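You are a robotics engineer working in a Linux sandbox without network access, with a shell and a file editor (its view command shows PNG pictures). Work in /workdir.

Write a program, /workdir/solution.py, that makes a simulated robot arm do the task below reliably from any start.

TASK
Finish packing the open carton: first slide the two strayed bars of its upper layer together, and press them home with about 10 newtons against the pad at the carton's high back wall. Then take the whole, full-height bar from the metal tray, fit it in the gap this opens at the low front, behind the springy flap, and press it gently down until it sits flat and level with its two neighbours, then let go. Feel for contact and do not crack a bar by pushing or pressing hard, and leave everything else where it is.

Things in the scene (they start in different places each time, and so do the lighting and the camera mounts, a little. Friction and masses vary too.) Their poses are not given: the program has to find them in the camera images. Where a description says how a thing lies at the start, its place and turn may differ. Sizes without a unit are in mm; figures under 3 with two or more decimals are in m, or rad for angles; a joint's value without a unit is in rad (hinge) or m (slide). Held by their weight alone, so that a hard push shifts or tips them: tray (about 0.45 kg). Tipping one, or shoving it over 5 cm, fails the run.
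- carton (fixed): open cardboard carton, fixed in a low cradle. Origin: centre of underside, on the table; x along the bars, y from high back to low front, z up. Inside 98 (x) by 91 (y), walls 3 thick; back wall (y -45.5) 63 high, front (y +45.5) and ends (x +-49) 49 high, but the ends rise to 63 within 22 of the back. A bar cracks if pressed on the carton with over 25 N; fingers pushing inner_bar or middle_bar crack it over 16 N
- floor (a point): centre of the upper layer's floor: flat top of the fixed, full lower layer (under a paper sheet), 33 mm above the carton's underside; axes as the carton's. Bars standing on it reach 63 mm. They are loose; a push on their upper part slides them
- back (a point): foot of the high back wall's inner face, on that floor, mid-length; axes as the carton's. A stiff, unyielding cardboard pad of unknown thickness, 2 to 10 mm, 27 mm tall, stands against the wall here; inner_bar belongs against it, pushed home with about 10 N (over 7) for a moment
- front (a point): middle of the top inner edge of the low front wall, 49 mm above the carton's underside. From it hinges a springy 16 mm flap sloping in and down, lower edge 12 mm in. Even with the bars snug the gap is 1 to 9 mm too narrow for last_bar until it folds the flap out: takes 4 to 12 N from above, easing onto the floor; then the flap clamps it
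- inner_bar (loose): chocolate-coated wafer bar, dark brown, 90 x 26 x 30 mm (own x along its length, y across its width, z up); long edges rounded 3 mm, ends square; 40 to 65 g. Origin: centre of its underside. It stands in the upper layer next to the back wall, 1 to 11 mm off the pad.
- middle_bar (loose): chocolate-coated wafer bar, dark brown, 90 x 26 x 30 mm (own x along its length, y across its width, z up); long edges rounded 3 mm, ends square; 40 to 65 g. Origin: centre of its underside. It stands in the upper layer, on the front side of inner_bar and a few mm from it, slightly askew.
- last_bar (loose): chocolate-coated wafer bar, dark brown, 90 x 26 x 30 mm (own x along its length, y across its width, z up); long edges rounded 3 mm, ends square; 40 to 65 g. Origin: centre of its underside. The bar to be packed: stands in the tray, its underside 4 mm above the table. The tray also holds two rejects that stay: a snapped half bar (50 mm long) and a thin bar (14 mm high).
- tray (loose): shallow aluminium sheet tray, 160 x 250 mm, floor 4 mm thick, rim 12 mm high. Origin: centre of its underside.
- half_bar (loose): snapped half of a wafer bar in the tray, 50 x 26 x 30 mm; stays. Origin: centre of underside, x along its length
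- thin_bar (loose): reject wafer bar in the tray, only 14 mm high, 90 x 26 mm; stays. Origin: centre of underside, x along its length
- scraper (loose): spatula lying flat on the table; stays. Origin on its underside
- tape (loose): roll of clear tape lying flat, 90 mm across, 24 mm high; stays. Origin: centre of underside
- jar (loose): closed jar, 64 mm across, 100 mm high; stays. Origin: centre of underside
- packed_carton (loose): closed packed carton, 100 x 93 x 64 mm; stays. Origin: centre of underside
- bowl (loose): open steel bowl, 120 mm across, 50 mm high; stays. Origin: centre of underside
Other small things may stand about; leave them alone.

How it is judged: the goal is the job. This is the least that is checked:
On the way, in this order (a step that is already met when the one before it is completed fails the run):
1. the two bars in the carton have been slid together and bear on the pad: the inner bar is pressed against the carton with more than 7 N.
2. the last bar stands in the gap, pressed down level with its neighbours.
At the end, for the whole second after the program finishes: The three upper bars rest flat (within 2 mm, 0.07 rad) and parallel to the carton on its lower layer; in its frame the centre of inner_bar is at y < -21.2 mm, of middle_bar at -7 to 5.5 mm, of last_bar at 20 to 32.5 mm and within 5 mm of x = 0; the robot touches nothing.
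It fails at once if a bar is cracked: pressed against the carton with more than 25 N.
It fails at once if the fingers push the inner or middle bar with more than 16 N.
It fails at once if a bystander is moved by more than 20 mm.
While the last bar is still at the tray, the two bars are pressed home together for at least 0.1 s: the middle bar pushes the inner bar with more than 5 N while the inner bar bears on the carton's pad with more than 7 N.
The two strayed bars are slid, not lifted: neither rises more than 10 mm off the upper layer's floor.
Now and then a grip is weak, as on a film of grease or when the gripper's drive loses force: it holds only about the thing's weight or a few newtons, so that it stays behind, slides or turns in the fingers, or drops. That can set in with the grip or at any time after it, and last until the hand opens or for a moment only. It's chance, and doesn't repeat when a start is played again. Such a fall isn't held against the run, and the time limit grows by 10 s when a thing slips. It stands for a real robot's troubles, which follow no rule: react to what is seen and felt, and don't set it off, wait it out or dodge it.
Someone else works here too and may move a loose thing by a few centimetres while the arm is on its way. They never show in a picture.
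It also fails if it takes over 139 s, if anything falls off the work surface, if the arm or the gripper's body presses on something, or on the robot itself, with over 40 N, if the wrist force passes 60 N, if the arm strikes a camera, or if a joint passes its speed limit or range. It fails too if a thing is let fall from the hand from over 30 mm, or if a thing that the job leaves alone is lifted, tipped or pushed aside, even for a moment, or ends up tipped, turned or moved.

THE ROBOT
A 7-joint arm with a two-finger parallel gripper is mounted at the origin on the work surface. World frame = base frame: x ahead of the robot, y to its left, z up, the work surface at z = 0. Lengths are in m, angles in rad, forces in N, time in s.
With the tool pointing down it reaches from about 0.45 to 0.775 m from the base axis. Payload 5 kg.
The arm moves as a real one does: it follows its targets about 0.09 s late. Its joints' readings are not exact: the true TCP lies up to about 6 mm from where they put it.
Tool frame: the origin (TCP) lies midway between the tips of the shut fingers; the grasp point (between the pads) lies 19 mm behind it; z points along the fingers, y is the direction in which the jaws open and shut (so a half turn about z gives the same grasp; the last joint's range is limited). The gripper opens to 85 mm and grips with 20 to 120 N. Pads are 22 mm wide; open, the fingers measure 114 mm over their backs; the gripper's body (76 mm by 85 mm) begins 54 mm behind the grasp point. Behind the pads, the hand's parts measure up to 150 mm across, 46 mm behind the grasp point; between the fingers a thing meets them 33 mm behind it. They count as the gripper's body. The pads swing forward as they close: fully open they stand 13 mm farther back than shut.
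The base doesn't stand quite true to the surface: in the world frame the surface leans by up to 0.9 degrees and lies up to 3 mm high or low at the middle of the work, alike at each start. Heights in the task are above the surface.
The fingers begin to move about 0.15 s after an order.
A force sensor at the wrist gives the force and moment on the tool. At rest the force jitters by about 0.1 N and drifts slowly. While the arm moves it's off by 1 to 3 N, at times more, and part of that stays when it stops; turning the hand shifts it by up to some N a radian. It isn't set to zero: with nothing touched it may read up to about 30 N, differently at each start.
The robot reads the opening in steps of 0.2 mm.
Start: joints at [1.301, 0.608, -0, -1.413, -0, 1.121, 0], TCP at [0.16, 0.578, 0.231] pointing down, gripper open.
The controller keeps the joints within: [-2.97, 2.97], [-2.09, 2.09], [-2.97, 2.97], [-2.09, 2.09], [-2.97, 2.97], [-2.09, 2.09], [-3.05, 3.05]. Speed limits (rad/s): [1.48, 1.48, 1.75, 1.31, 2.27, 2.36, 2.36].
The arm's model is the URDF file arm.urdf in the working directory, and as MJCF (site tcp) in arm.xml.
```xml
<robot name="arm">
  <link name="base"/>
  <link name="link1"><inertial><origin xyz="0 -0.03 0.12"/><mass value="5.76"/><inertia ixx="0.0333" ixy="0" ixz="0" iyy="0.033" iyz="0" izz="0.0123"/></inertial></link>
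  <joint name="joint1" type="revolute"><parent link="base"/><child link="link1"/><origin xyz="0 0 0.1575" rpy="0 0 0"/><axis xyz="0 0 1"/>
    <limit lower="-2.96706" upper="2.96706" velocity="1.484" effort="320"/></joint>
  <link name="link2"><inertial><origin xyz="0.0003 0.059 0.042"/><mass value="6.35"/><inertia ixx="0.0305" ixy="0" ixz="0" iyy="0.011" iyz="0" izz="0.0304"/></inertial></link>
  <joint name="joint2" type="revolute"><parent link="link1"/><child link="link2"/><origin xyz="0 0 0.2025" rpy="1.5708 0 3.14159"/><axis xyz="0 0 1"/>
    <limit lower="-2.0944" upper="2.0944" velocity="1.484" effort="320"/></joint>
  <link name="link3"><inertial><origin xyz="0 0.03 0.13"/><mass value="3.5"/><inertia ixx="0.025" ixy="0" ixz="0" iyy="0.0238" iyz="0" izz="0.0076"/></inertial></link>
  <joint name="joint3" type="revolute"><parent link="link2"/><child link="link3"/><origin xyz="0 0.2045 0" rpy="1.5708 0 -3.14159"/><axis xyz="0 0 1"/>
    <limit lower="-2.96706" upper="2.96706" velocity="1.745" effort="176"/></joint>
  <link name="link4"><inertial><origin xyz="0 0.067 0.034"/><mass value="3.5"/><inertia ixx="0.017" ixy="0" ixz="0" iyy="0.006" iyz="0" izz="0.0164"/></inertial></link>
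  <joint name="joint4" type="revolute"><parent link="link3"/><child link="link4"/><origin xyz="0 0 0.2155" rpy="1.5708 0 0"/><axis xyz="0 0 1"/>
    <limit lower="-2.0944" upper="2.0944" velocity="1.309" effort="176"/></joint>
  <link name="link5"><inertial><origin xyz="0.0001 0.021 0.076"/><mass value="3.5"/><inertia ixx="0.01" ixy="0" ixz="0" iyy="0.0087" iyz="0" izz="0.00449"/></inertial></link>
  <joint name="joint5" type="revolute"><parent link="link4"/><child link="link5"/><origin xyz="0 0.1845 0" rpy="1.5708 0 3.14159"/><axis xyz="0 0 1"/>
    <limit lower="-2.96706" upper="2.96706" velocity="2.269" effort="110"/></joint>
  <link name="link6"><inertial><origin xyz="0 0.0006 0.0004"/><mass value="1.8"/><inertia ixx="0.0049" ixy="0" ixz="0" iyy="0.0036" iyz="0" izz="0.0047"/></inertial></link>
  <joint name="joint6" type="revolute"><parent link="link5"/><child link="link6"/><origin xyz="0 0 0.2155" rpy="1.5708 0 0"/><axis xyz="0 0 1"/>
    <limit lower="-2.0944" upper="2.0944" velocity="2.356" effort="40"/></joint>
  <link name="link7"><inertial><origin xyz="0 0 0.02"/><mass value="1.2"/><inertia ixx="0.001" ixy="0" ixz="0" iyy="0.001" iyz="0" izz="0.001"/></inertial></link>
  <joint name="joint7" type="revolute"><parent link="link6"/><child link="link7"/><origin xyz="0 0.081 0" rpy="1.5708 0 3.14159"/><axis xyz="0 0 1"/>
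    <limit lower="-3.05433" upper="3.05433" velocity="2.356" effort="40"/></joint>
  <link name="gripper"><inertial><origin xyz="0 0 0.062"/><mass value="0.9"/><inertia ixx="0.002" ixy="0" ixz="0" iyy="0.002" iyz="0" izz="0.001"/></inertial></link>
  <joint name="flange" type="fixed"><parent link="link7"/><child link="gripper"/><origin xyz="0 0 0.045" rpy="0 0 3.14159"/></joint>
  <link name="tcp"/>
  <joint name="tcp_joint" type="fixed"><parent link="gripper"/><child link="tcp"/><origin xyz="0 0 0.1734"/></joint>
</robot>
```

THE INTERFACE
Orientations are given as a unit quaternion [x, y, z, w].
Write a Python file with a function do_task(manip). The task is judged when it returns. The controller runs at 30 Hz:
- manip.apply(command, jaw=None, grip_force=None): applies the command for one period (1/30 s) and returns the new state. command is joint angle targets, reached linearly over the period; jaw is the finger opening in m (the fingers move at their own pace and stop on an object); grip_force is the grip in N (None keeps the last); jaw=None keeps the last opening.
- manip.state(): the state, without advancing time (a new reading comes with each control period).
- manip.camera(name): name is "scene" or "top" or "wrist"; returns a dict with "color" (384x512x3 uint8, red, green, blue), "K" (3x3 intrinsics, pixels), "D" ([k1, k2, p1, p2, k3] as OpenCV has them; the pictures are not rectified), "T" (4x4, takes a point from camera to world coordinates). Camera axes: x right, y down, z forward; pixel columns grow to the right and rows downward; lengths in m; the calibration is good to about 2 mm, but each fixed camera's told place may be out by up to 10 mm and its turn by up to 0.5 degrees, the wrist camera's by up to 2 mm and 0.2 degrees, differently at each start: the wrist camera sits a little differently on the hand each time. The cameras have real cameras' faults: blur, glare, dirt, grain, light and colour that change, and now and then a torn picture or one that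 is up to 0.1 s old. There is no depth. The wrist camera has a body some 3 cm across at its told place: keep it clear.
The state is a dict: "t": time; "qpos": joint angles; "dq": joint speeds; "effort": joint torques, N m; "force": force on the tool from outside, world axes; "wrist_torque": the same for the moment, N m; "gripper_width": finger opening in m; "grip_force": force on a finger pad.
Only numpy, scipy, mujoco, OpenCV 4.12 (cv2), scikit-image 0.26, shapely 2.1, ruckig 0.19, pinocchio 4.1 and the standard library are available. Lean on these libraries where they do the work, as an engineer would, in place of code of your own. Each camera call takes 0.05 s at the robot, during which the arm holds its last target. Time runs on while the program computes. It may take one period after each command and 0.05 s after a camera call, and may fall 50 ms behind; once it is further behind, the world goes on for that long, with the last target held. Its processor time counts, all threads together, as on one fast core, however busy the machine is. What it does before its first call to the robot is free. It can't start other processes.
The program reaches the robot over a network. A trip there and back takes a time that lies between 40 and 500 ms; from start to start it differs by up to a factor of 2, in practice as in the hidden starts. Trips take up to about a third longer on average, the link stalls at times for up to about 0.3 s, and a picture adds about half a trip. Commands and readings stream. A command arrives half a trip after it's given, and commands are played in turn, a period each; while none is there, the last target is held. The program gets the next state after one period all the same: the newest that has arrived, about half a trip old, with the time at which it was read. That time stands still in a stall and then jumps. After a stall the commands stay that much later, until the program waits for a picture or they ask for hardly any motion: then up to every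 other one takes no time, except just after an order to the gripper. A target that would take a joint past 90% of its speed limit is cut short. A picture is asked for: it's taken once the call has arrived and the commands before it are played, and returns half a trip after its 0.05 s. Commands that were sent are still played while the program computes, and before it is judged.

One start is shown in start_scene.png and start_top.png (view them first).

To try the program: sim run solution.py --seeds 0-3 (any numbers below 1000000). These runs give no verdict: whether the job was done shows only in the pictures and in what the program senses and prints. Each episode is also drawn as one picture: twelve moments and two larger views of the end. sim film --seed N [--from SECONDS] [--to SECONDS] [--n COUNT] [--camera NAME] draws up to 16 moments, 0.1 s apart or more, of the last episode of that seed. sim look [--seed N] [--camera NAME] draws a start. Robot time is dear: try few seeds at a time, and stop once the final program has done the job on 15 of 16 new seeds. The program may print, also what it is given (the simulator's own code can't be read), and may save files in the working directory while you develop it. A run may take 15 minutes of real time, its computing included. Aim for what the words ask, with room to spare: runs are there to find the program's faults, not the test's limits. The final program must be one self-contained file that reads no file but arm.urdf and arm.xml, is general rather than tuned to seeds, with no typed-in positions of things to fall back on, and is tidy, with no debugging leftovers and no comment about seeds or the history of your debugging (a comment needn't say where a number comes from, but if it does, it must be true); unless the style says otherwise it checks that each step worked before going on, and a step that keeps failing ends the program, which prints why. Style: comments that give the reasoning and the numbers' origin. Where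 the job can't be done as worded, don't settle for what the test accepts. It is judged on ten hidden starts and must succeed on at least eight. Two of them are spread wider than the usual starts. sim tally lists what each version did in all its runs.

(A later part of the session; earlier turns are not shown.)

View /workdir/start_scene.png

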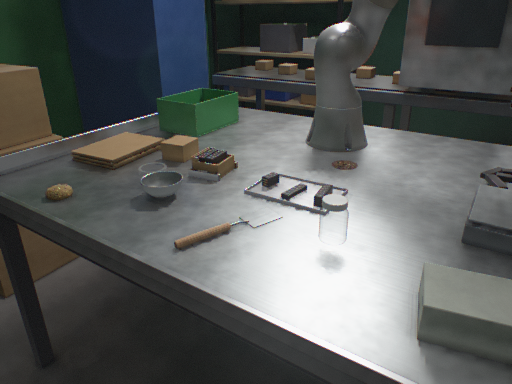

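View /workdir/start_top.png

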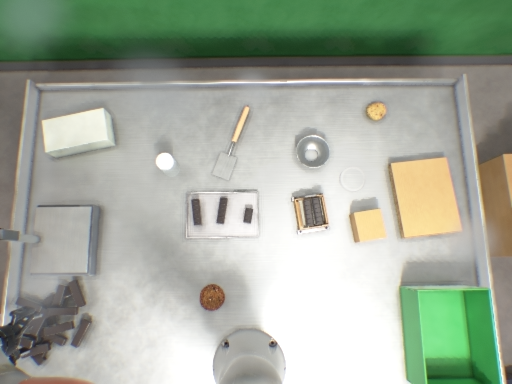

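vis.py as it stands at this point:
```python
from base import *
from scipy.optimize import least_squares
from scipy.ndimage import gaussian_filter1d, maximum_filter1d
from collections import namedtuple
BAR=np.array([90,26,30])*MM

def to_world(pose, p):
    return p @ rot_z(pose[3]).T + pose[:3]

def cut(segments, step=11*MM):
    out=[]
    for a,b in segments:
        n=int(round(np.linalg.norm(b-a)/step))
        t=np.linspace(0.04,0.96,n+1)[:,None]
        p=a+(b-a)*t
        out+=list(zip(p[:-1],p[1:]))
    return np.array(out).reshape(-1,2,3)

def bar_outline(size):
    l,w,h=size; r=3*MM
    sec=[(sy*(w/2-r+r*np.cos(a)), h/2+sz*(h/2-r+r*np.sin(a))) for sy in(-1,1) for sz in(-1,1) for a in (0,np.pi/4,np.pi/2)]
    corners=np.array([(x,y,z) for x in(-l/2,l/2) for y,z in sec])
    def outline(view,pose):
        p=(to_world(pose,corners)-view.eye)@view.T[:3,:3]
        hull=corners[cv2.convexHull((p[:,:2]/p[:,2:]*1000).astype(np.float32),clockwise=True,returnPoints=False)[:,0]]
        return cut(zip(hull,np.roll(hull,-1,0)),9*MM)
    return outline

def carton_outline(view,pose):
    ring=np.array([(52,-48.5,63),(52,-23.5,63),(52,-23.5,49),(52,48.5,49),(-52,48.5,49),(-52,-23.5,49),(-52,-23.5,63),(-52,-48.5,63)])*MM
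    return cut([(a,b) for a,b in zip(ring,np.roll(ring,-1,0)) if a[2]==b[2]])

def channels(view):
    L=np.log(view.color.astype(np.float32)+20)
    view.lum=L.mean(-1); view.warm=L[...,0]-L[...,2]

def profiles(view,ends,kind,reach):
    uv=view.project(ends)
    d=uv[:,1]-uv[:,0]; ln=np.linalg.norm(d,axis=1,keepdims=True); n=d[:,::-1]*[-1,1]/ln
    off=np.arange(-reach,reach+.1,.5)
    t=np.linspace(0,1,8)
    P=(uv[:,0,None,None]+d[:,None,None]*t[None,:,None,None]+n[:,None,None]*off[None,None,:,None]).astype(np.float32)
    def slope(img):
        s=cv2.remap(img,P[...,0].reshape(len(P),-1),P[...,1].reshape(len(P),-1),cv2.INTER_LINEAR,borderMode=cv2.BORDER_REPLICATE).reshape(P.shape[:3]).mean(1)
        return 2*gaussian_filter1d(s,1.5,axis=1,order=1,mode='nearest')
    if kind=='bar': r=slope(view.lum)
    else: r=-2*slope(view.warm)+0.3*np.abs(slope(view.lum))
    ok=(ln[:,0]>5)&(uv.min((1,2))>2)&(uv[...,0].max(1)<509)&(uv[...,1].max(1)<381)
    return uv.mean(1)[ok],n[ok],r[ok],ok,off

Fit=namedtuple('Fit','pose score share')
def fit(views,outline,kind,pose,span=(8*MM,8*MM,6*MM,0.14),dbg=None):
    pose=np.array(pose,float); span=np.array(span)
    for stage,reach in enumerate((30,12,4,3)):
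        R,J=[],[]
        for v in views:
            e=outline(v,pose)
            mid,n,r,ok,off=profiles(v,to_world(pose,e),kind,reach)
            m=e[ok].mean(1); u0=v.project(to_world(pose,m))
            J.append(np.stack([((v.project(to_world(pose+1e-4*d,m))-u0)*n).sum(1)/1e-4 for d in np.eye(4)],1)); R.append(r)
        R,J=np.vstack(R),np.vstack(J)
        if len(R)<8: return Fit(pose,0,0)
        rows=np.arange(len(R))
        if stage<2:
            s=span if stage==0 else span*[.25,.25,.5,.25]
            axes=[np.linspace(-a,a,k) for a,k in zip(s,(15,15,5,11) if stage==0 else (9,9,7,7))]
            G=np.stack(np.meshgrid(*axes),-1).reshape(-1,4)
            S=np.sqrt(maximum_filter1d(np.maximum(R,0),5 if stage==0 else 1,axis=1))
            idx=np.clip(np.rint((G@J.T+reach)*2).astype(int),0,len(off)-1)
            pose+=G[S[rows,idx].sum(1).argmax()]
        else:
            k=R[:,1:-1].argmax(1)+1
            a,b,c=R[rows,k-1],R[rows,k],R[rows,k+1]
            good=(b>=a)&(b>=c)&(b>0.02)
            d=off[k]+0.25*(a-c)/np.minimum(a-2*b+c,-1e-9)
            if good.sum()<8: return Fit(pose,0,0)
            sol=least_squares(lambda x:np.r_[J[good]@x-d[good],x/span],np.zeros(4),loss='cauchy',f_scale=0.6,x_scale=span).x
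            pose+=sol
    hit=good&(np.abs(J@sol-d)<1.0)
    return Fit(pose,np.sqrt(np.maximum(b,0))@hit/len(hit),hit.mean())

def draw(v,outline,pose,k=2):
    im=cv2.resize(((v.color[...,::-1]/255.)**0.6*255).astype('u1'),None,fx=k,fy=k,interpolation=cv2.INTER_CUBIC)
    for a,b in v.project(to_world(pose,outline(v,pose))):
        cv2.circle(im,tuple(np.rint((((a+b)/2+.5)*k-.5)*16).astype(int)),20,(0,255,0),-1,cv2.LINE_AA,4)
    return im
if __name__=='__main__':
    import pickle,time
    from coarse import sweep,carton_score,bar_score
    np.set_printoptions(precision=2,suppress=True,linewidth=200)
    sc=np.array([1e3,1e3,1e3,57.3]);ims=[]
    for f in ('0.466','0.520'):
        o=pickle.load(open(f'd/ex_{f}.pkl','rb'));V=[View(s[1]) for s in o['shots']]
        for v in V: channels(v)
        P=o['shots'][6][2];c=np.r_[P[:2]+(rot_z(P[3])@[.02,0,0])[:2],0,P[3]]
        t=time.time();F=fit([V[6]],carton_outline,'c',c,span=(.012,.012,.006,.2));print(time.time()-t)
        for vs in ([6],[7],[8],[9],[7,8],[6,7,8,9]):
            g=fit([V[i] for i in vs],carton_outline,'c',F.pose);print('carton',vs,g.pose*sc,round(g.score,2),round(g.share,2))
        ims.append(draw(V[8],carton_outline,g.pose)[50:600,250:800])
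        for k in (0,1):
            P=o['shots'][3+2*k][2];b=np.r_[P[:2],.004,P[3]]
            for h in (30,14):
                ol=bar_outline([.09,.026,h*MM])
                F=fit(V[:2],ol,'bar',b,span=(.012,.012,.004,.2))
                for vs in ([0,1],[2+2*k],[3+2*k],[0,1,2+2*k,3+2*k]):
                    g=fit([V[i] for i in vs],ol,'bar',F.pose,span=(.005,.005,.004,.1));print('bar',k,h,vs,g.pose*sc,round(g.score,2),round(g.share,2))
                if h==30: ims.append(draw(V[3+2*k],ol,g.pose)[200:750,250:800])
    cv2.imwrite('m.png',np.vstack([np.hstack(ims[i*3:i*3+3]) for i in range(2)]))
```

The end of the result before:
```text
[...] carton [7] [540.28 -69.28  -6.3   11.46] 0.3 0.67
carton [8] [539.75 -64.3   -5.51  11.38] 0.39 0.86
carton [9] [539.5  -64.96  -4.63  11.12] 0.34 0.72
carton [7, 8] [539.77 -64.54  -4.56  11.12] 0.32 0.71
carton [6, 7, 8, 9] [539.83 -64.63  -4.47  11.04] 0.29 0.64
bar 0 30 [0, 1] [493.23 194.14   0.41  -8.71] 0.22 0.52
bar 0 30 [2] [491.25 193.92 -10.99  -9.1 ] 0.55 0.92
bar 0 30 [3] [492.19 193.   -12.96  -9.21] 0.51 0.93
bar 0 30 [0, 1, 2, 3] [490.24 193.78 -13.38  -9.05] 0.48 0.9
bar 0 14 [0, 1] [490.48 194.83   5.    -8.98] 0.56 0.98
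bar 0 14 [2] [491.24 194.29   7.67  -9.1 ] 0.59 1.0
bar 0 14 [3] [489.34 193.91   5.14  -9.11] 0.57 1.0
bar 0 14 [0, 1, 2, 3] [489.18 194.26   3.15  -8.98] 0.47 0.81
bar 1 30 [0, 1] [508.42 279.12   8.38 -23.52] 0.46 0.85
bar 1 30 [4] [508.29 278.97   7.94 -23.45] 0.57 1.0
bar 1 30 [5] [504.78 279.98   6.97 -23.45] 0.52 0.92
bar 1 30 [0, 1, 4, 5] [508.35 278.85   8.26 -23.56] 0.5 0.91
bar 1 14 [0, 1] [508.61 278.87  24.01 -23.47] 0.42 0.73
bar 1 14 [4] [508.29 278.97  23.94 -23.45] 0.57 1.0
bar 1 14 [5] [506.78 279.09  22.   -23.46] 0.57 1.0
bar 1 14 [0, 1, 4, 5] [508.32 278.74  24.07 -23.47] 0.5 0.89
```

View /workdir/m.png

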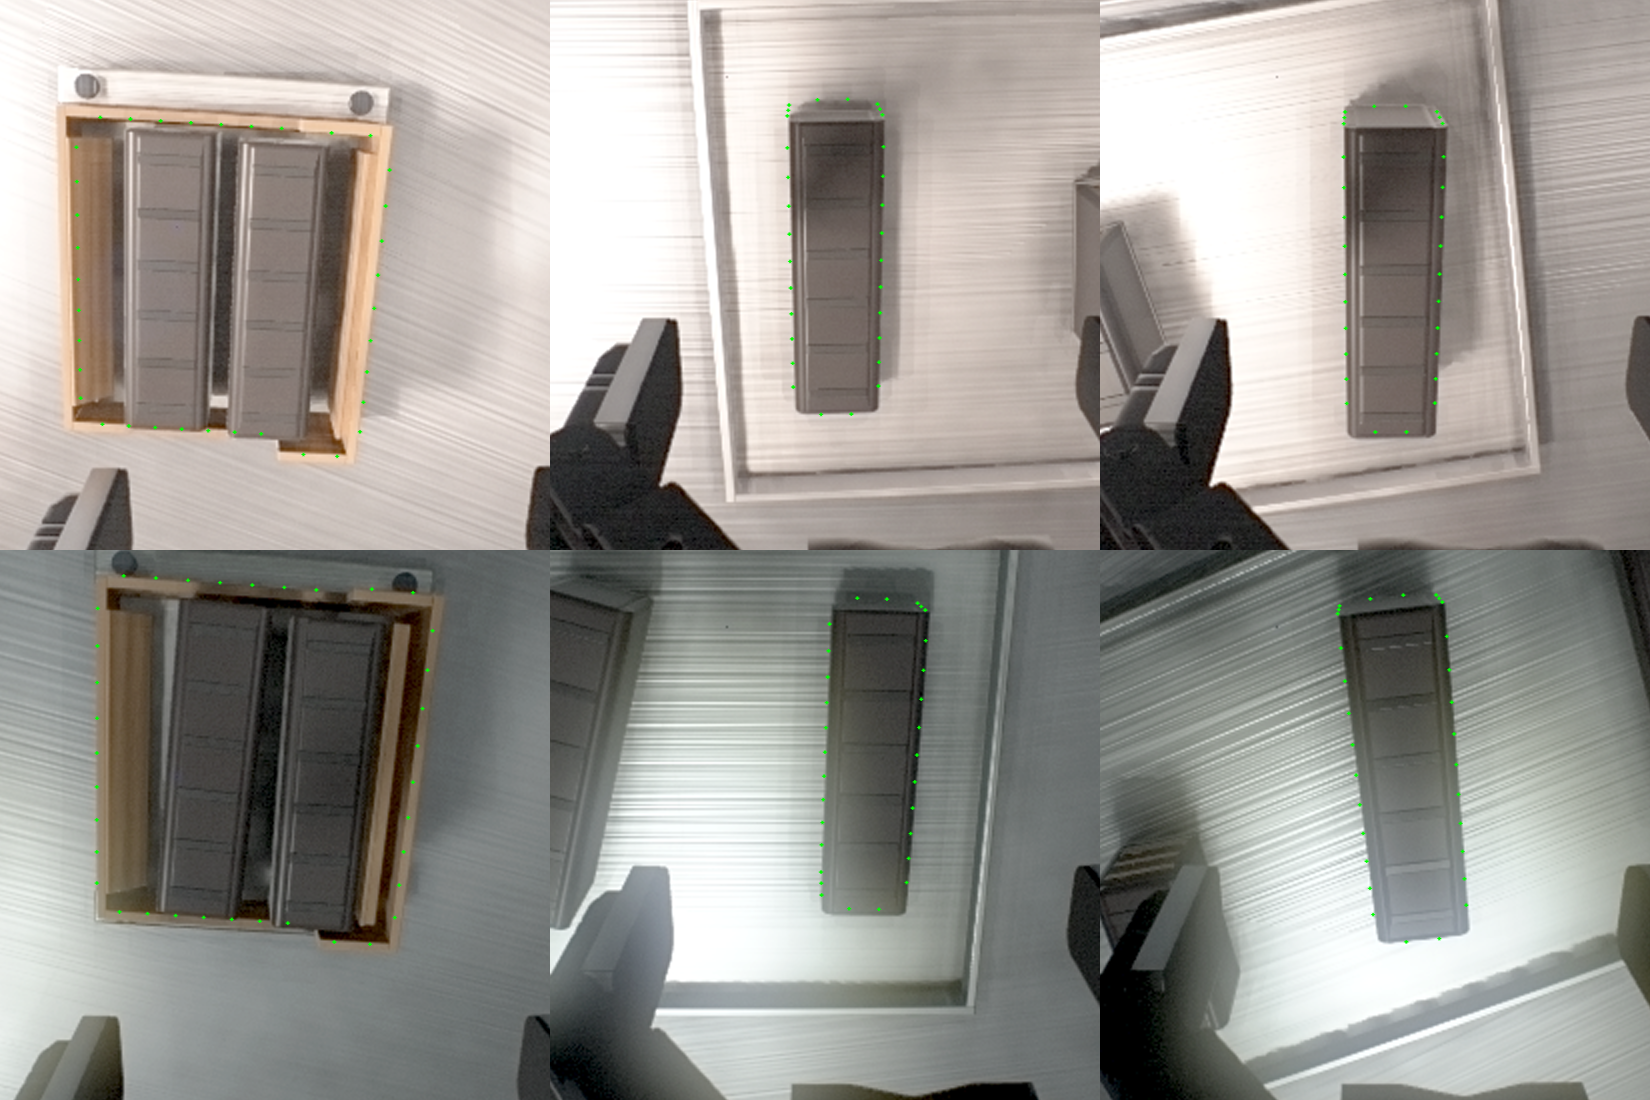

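```bash
cd /workdir; cat > t.py <<'E'
from vis import *
import pickle
np.set_printoptions(precision=2,suppress=True,linewidth=200)
ims=[]
for f,c in (('0.466',[464.25,-93.9,0,19.3]),('0.520',[540.3,-65,0,11.2])):
    o=pickle.load(open(f'd/ex_{f}.pkl','rb'))
    print(o['shots'][0][1]['K'],o['shots'][0][1]['D'])
    for tag,s,P in o['shots'][::3]:
        T=np.eye(4);T[:3,:3]=rot_z(P[3])@np.diag([1,-1,-1]);T[:3,3]=P[:3];X=np.linalg.inv(T)@s['T'];print(X[:3,3]*1e3,Rotation.from_matrix(X[:3,:3]).as_euler('xyz',degrees=True))
    c=np.array(c)/[1e3,1e3,1e3,57.3]
    for i in (6,7,8,9):
        v=View(o['shots'][i][1]);g=np.arange(65,-65,-.29)*MM;X,Y=np.meshgrid(g,g,indexing='ij')
        im=v.sample(v.color,to_world(c,np.stack([X,Y,X*0+.049],-1)))[...,::-1];im=((im/255.)**.7*255).astype('u1')
        for x in (52,-52):
            for y in (48.5,-48.5): cv2.drawMarker(im,(int((65-y)/.29),int((65-x)/.29)),(0,255,0),0,25)
        ims.append(im)
cv2.imwrite('m.png',np.vstack([np.hstack(ims[i*4:i*4+4]) for i in range(2)]))
E
python t.py
```

View /workdir/m.png

```text
[[346.21   0.   255.5 ]
 [  0.   350.06 191.5 ]
 [  0.     0.     1.  ]] [-0.08  0.06  0.    0.    0.  ]
[  77.74  -12.96 -142.7 ] [-17.81  -0.03  89.93]
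[  77.73  -12.97 -142.7 ] [-17.81  -0.03  89.93]
[  77.73  -12.96 -142.7 ] [-17.81  -0.03  89.93]
[  77.73  -12.96 -142.7 ] [-17.81  -0.03  89.93]
[[346.21   0.   255.5 ]
 [  0.   350.06 191.5 ]
 [  0.     0.     1.  ]] [-0.08  0.06  0.    0.    0.  ]
[  77.74  -12.96 -142.7 ] [-17.81  -0.03  89.93]
[  77.73  -12.96 -142.7 ] [-17.81  -0.03  89.93]
[  77.73  -12.96 -142.7 ] [-17.81  -0.03  89.93]
[  77.73  -12.96 -142.7 ] [-17.81  -0.03  89.93]
```

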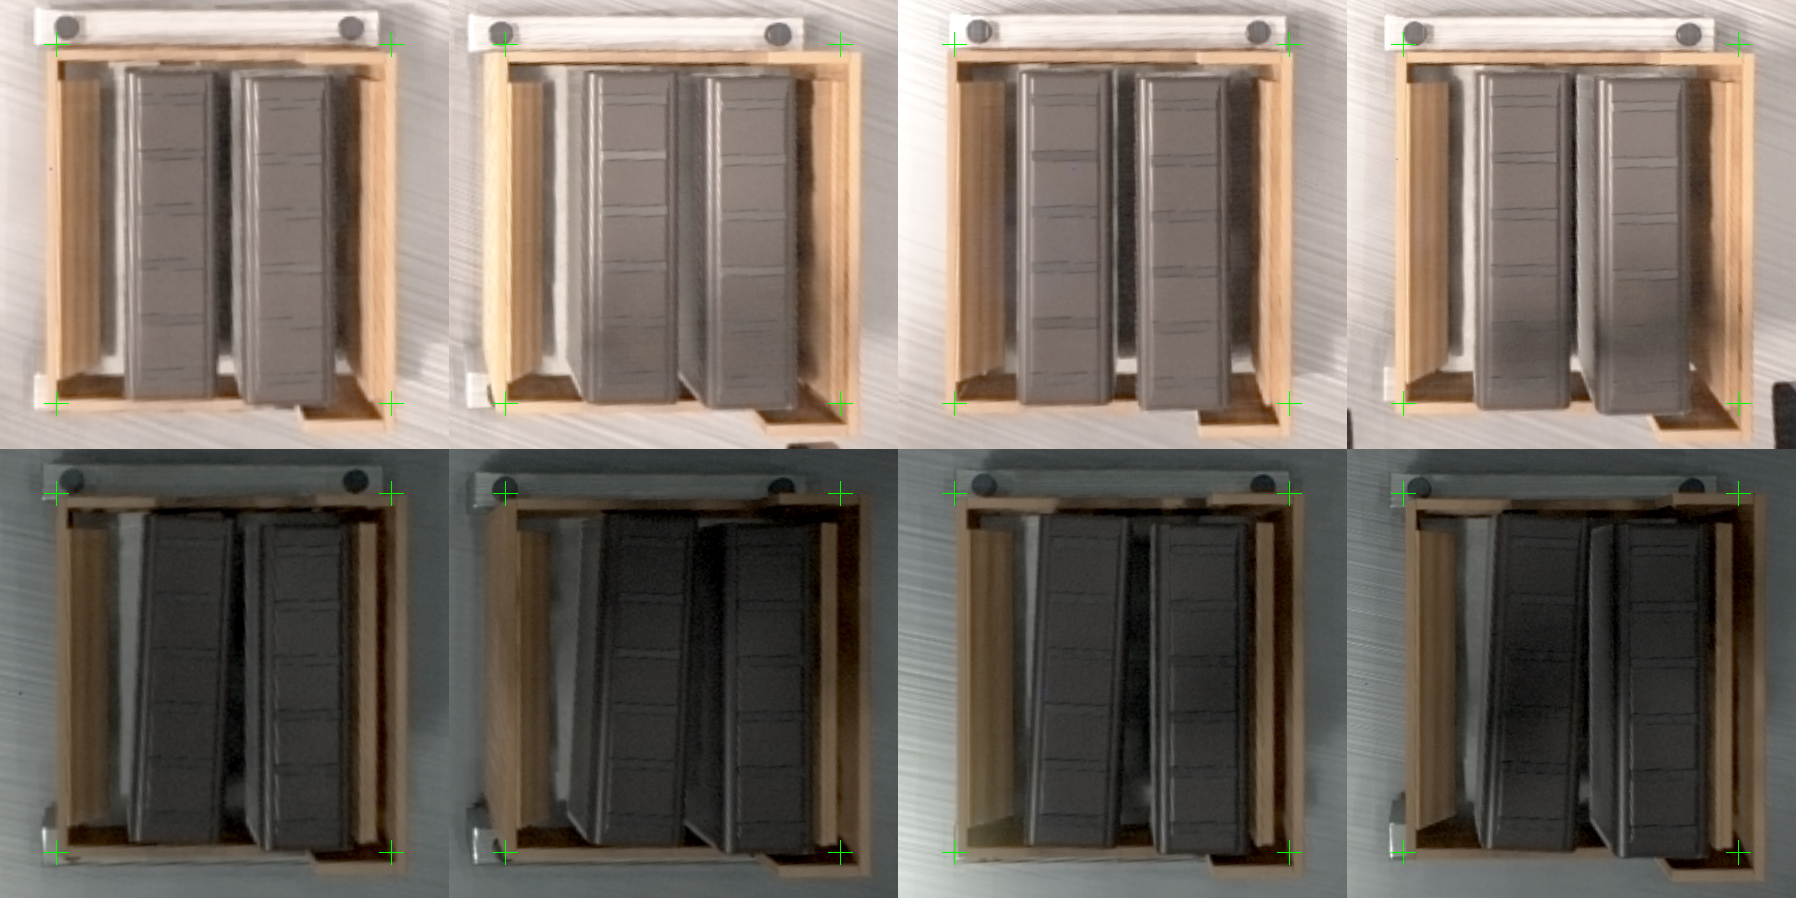

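```bash
cd /workdir; python - <<'E'
s=open('vis.py').read()
s=s.replace("view.lum=L.mean(-1); view.warm=L[...,0]-L[...,2]","""view.lum=L.mean(-1); w=L[...,0]-L[...,2]; w=w-np.median(w[:250:4,::4]); view.warm=np.clip(w,-.1,CL)""")
s=s.replace("BAR=np","import sys\nCL=float(sys.argv[1]) if len(sys.argv)>1 else .3\nBAR=np",1)
open('vis.py','w').write(s)
E
for c in .2 .35; do python vis.py $c | grep carton; done
cat > t.py <<'E'
from vis import *
import pickle
ims=[]
for f in ('0.466','0.520'):
    o=pickle.load(open(f'd/ex_{f}.pkl','rb'))
    v=View(o['shots'][8][1]);L=np.log(v.color.astype('f4')+20);w=L[...,0]-L[...,2];w-=np.median(w[:250])
    ims.append(np.hstack([cv2.resize(np.clip(a,0,255).astype('u1')[10:280,130:380],None,fx=3,fy=3,interpolation=0) for a in (w*250+50,(L.mean(-1)-3)*100)]))
cv2.imwrite('m.png',np.vstack(ims))
E
python t.py
```

View /workdir/m.png

```text
carton [6] [464.06 -90.58   8.97  19.3 ] 0.34 0.97
carton [7] [462.12 -90.61   4.62  19.15] 0.24 0.78
carton [8] [463.25 -92.69   5.55  19.1 ] 0.34 0.94
carton [9] [462.32 -91.59   3.97  19.  ] 0.29 0.83
carton [7, 8] [463.03 -92.72   4.78  19.2 ] 0.22 0.62
carton [6, 7, 8, 9] [462.45 -91.59   4.27  19.26] 0.17 0.49
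carton [6] [540.82 -62.97  -3.61  11.3 ] 0.27 0.86
carton [7] [538.78 -58.59  -4.82  11.16] 0.29 0.89
carton [8] [540.25 -63.68  -3.93  11.47] 0.26 0.83
carton [9] [534.98 -64.57 -14.92  11.03] 0.24 0.72
carton [7, 8] [539.03 -58.42  -4.38  11.21] 0.24 0.75
carton [6, 7, 8, 9] [540.24 -63.71  -3.32  11.18] 0.22 0.68
carton [6] [464.25 -92.05   0.28  19.19] 0.36 0.86
carton [7] [462.26 -91.77   1.56  18.98] 0.35 0.86
carton [8] [463.1  -92.58   2.99  19.07] 0.37 0.83
carton [9] [462.26 -91.97   2.11  18.92] 0.37 0.89
carton [7, 8] [462.65 -92.04   0.7   18.73] 0.29 0.68
carton [6, 7, 8, 9] [462.46 -92.06   1.43  18.78] 0.26 0.62
carton [6] [540.35 -64.75   3.65  11.15] 0.35 0.86
carton [7] [537.43 -58.61   5.55  11.13] 0.3 0.83
carton [8] [539.53 -66.04   2.19  11.61] 0.3 0.72
carton [9] [539.03 -65.48   1.13  11.23] 0.36 0.86
carton [7, 8] [539.3  -65.87   0.82  11.36] 0.26 0.64
carton [6, 7, 8, 9] [539.3  -65.55   0.99  11.2 ] 0.24 0.58
```

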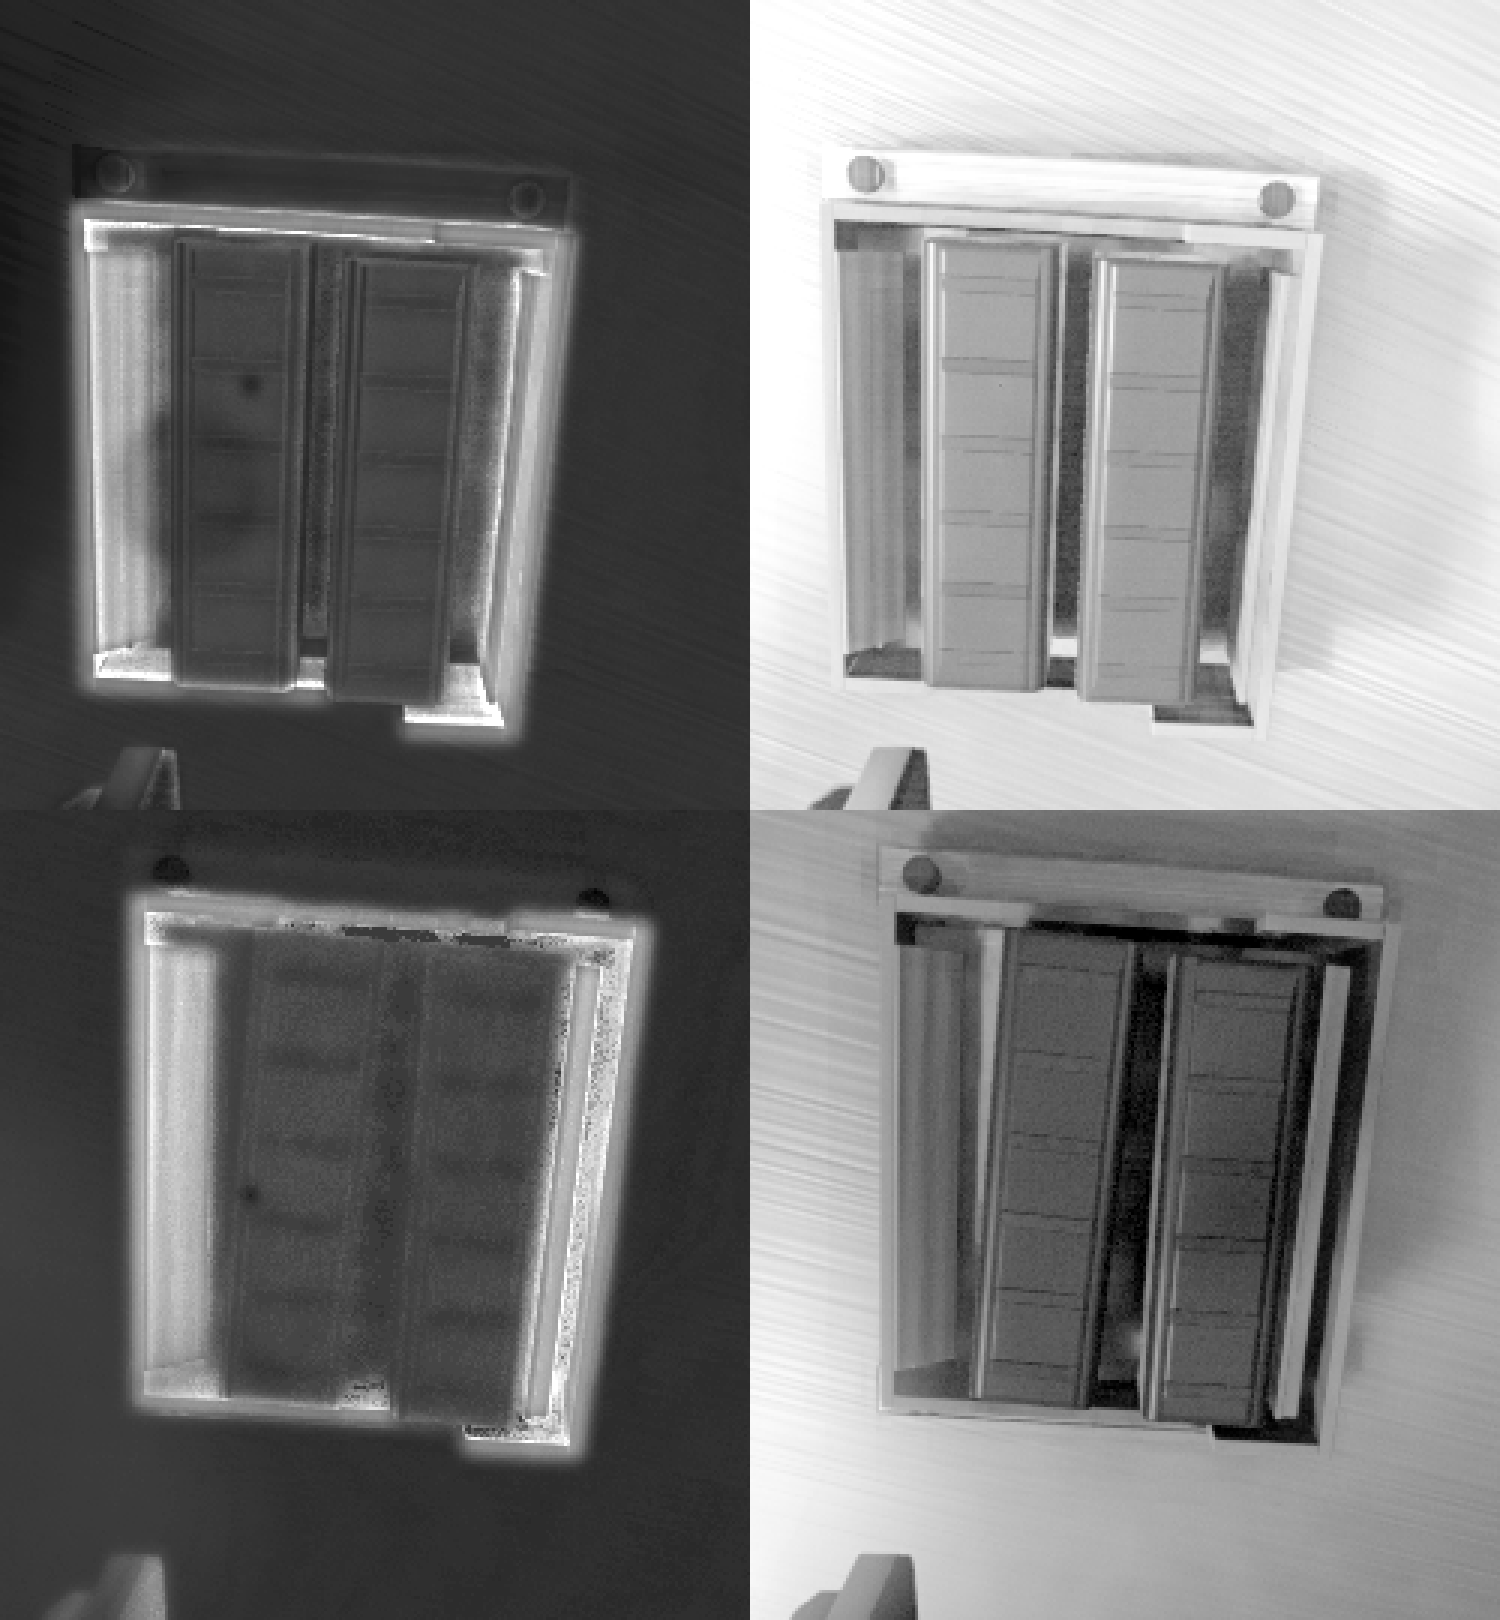

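```bash
cd /workdir; python - <<'E'
s=open('vis.py').read()
a=s.index("def carton_outline");b=s.index("def profiles")
s=s[:a]+'''def rim(x,y):
    ring=np.array([(x,-y,63),(x,-23.5,63),(x,-23.5,49),(x,y,49),(-x,y,49),(-x,-23.5,49),(-x,-23.5,63),(-x,-y,63)])*MM
    return cut([(a,b) for a,b in zip(ring,np.roll(ring,-1,0)) if a[2]==b[2]])
def carton_outline(view,pose):
    outer,inner=rim(52,48.5),rim(49,45.5)
    m=inner.mean(1); inner=inner[~((np.abs(m[:,1])<24*MM)&(m[:,0]*((view.eye-pose[:3])@rot_z(pose[3]))[0]<0))]
    return np.vstack([inner,outer,outer]),np.repeat([0,1,2],[len(inner),len(outer),len(outer)])

def channels(view):
    c=view.color.astype(np.float32)
    view.lum=np.log(c@np.float32([.3,.59,.11])+20)
    grey=np.median(c[:250:4,::4],axis=(0,1))+20
    view.warm=(c[...,0]+20)/grey[0]-(c[...,2]+20)/grey[2]

'''+s[b:]
s=s.replace("return cut(zip(hull,np.roll(hull,-1,0)),9*MM)","e=cut(zip(hull,np.roll(hull,-1,0)),9*MM)\n        return e,np.zeros(len(e),int)")
s=s.replace("""    if kind=='bar': r=slope(view.lum)
    else: r=-2*slope(view.warm)+0.3*np.abs(slope(view.lum))
""","""    r=slope(view.lum)
    r[kind==1]=np.abs(r[kind==1])
    if (kind==2).any(): r[kind==2]=-3*slope(view.warm)[kind==2]
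""")
s=s.replace("            e=outline(v,pose)\n","            e,kind=outline(v,pose)\n            if stage>1: e,kind=e[kind<2],kind[kind<2]\n")
s=s.replace("outline(v,pose))):","outline(v,pose)[0])):")
open('vis.py','w').write(s)
E
python vis.py | grep -v " 14 "
```

View /workdir/m.png

```text
0.03217363357543945
carton [6] [462.17 -92.22  -1.34  19.15] 0.28 0.67
carton [7] [462.08 -93.29  -2.36  19.06] 0.27 0.62
carton [8] [461.96 -92.55  -0.54  18.91] 0.31 0.71
carton [9] [461.63 -93.09  -0.88  19.19] 0.33 0.73
carton [7, 8] [461.89 -92.64  -1.06  19.  ] 0.3 0.7
carton [6, 7, 8, 9] [461.8  -92.6   -0.7   19.08] 0.31 0.72
bar 0 30 [0, 1] [439.95 307.92   6.24   0.77] 0.43 0.98
bar 0 30 [2] [436.61 313.29  -8.18   0.8 ] 0.53 0.92
bar 0 30 [3] [439.13 312.73  -8.19   0.76] 0.54 1.0
bar 0 30 [0, 1, 2, 3] [434.58 313.14  -5.43   0.79] 0.42 0.71
bar 1 30 [0, 1] [441.08 139.5    4.14  -7.07] 0.49 1.0
bar 1 30 [4] [441.11 138.72   4.87  -7.29] 0.61 1.0
bar 1 30 [5] [441.33 138.24   5.7   -7.38] 0.58 1.0
bar 1 30 [0, 1, 4, 5] [440.72 138.58   2.25  -7.22] 0.44 0.8
0.02085566520690918
carton [6] [539.73 -64.92  -8.62  11.21] 0.4 0.82
carton [7] [539.67 -67.01  -3.51  11.01] 0.26 0.65
carton [8] [539.54 -66.01  -1.34  11.06] 0.31 0.71
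carton [9] [539.45 -66.63  -2.51  11.1 ] 0.27 0.64
carton [7, 8] [539.43 -66.08  -1.8   10.98] 0.28 0.65
carton [6, 7, 8, 9] [539.43 -66.08  -1.86  11.02] 0.28 0.66
bar 0 30 [0, 1] [493.23 194.14   0.39  -8.71] 0.23 0.54
bar 0 30 [2] [491.22 193.98 -10.33  -9.1 ] 0.54 0.92
bar 0 30 [3] [492.19 193.   -12.95  -9.21] 0.51 0.93
bar 0 30 [0, 1, 2, 3] [490.24 193.78 -13.36  -9.05] 0.49 0.91
bar 1 30 [0, 1] [508.42 279.12   8.38 -23.52] 0.46 0.85
bar 1 30 [4] [508.29 278.97   7.95 -23.45] 0.57 1.0
bar 1 30 [5] [504.78 279.98   6.99 -23.45] 0.52 0.92
bar 1 30 [0, 1, 4, 5] [508.35 278.85   8.26 -23.56] 0.5 0.91
```

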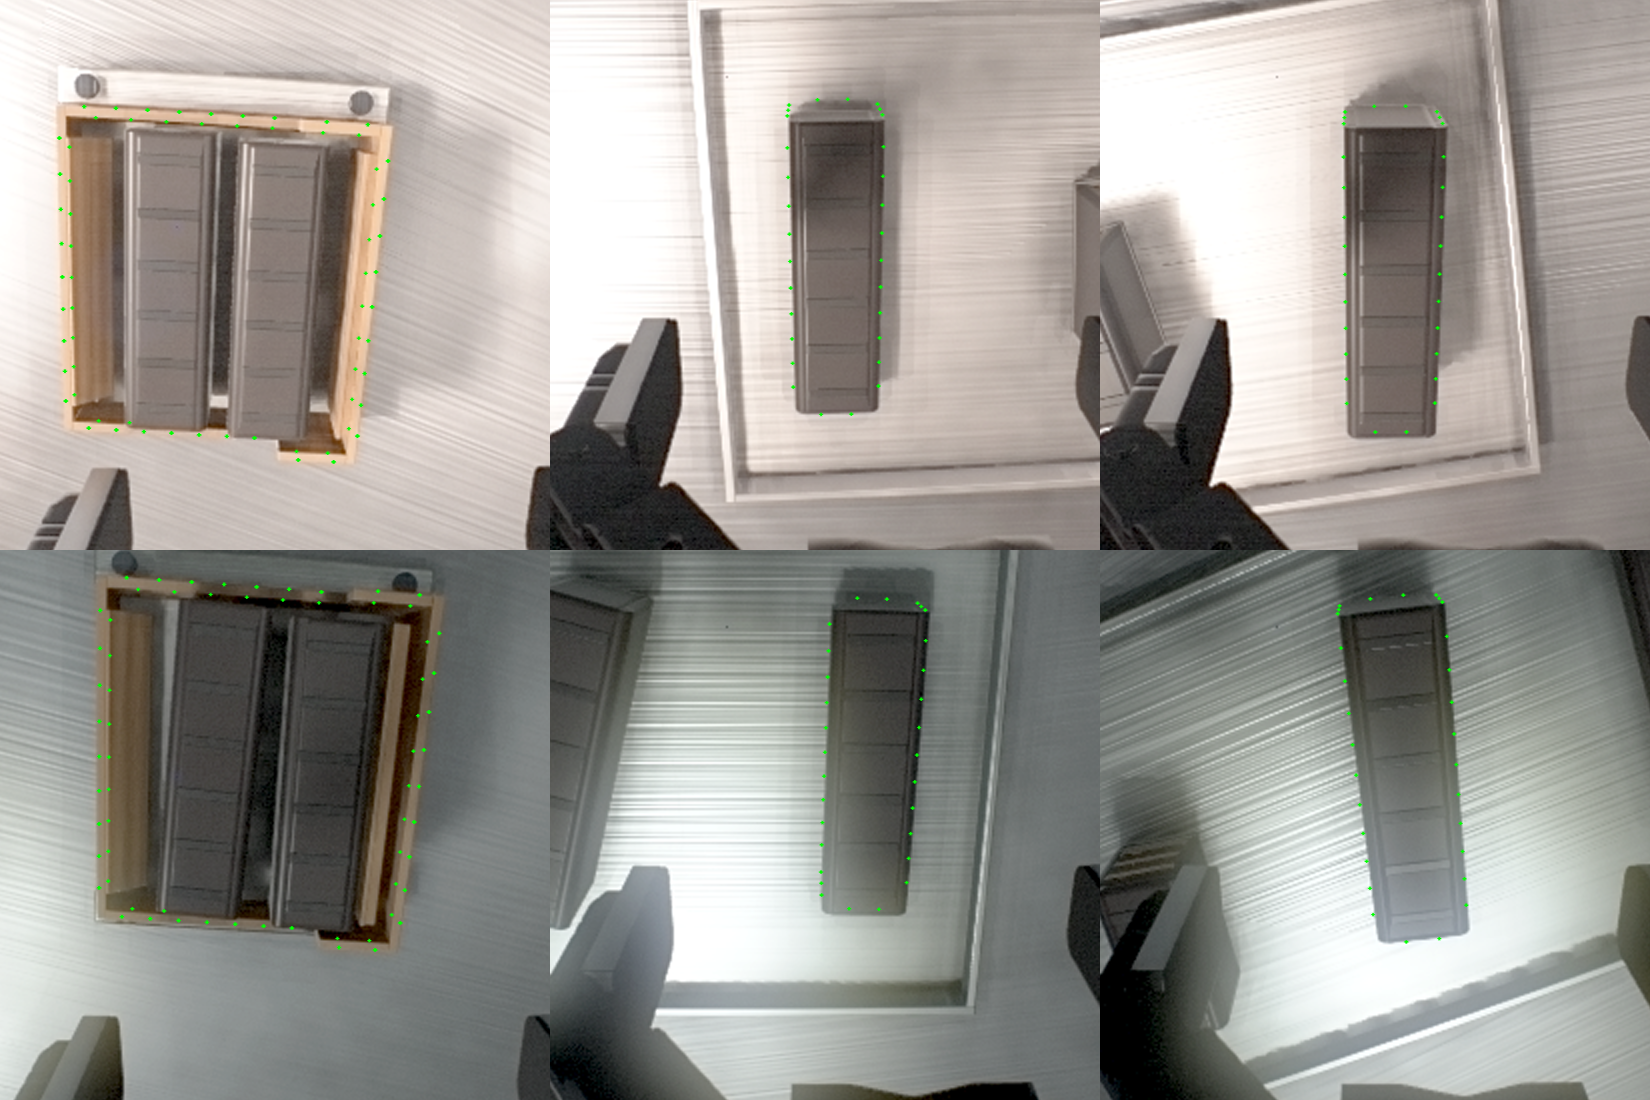

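```bash
cd /workdir; cat > t.py <<'E'
from vis import *
import pickle
ims=[]
for f,c in (('0.466',[461.8,-92.6,-.7,19.08]),('0.520',[539.43,-66.08,-1.86,11.02])):
    o=pickle.load(open(f'd/ex_{f}.pkl','rb'))
    c=np.array(c)/[1e3,1e3,1e3,57.3]
    for i in (6,8,9):
        v=View(o['shots'][i][1]);row=[]
        a=np.arange(-8,8,.08);t=np.linspace(0,1,200);Tt,A=np.meshgrid(t,a,indexing='ij')
        for P in ((Tt*104-52,47+A,49+0*A),(Tt*104-52,-47-A,63+0*A),(50.5+A,Tt*72-23.5,49+0*A),(50.5+A,-Tt*25-23.5,63+0*A),(-50.5-A,Tt*72-23.5,49+0*A),(-50.5-A,-Tt*25-23.5,63+0*A)):
            im=v.sample(v.color,to_world(c,np.stack(P,-1)*MM))[...,::-1];im=((im/255.)**(.5 if f=='0.520' else 1)*255).astype('u1')
            for d in (-1.5,1.5): im[::8,int((d+8)/.08)]=(255,0,0)
            im[:,0]=0;row.append(im)
        ims.append(np.hstack(row))
cv2.imwrite('m.png',np.vstack(ims))
E
python t.py
```

View /workdir/m.png

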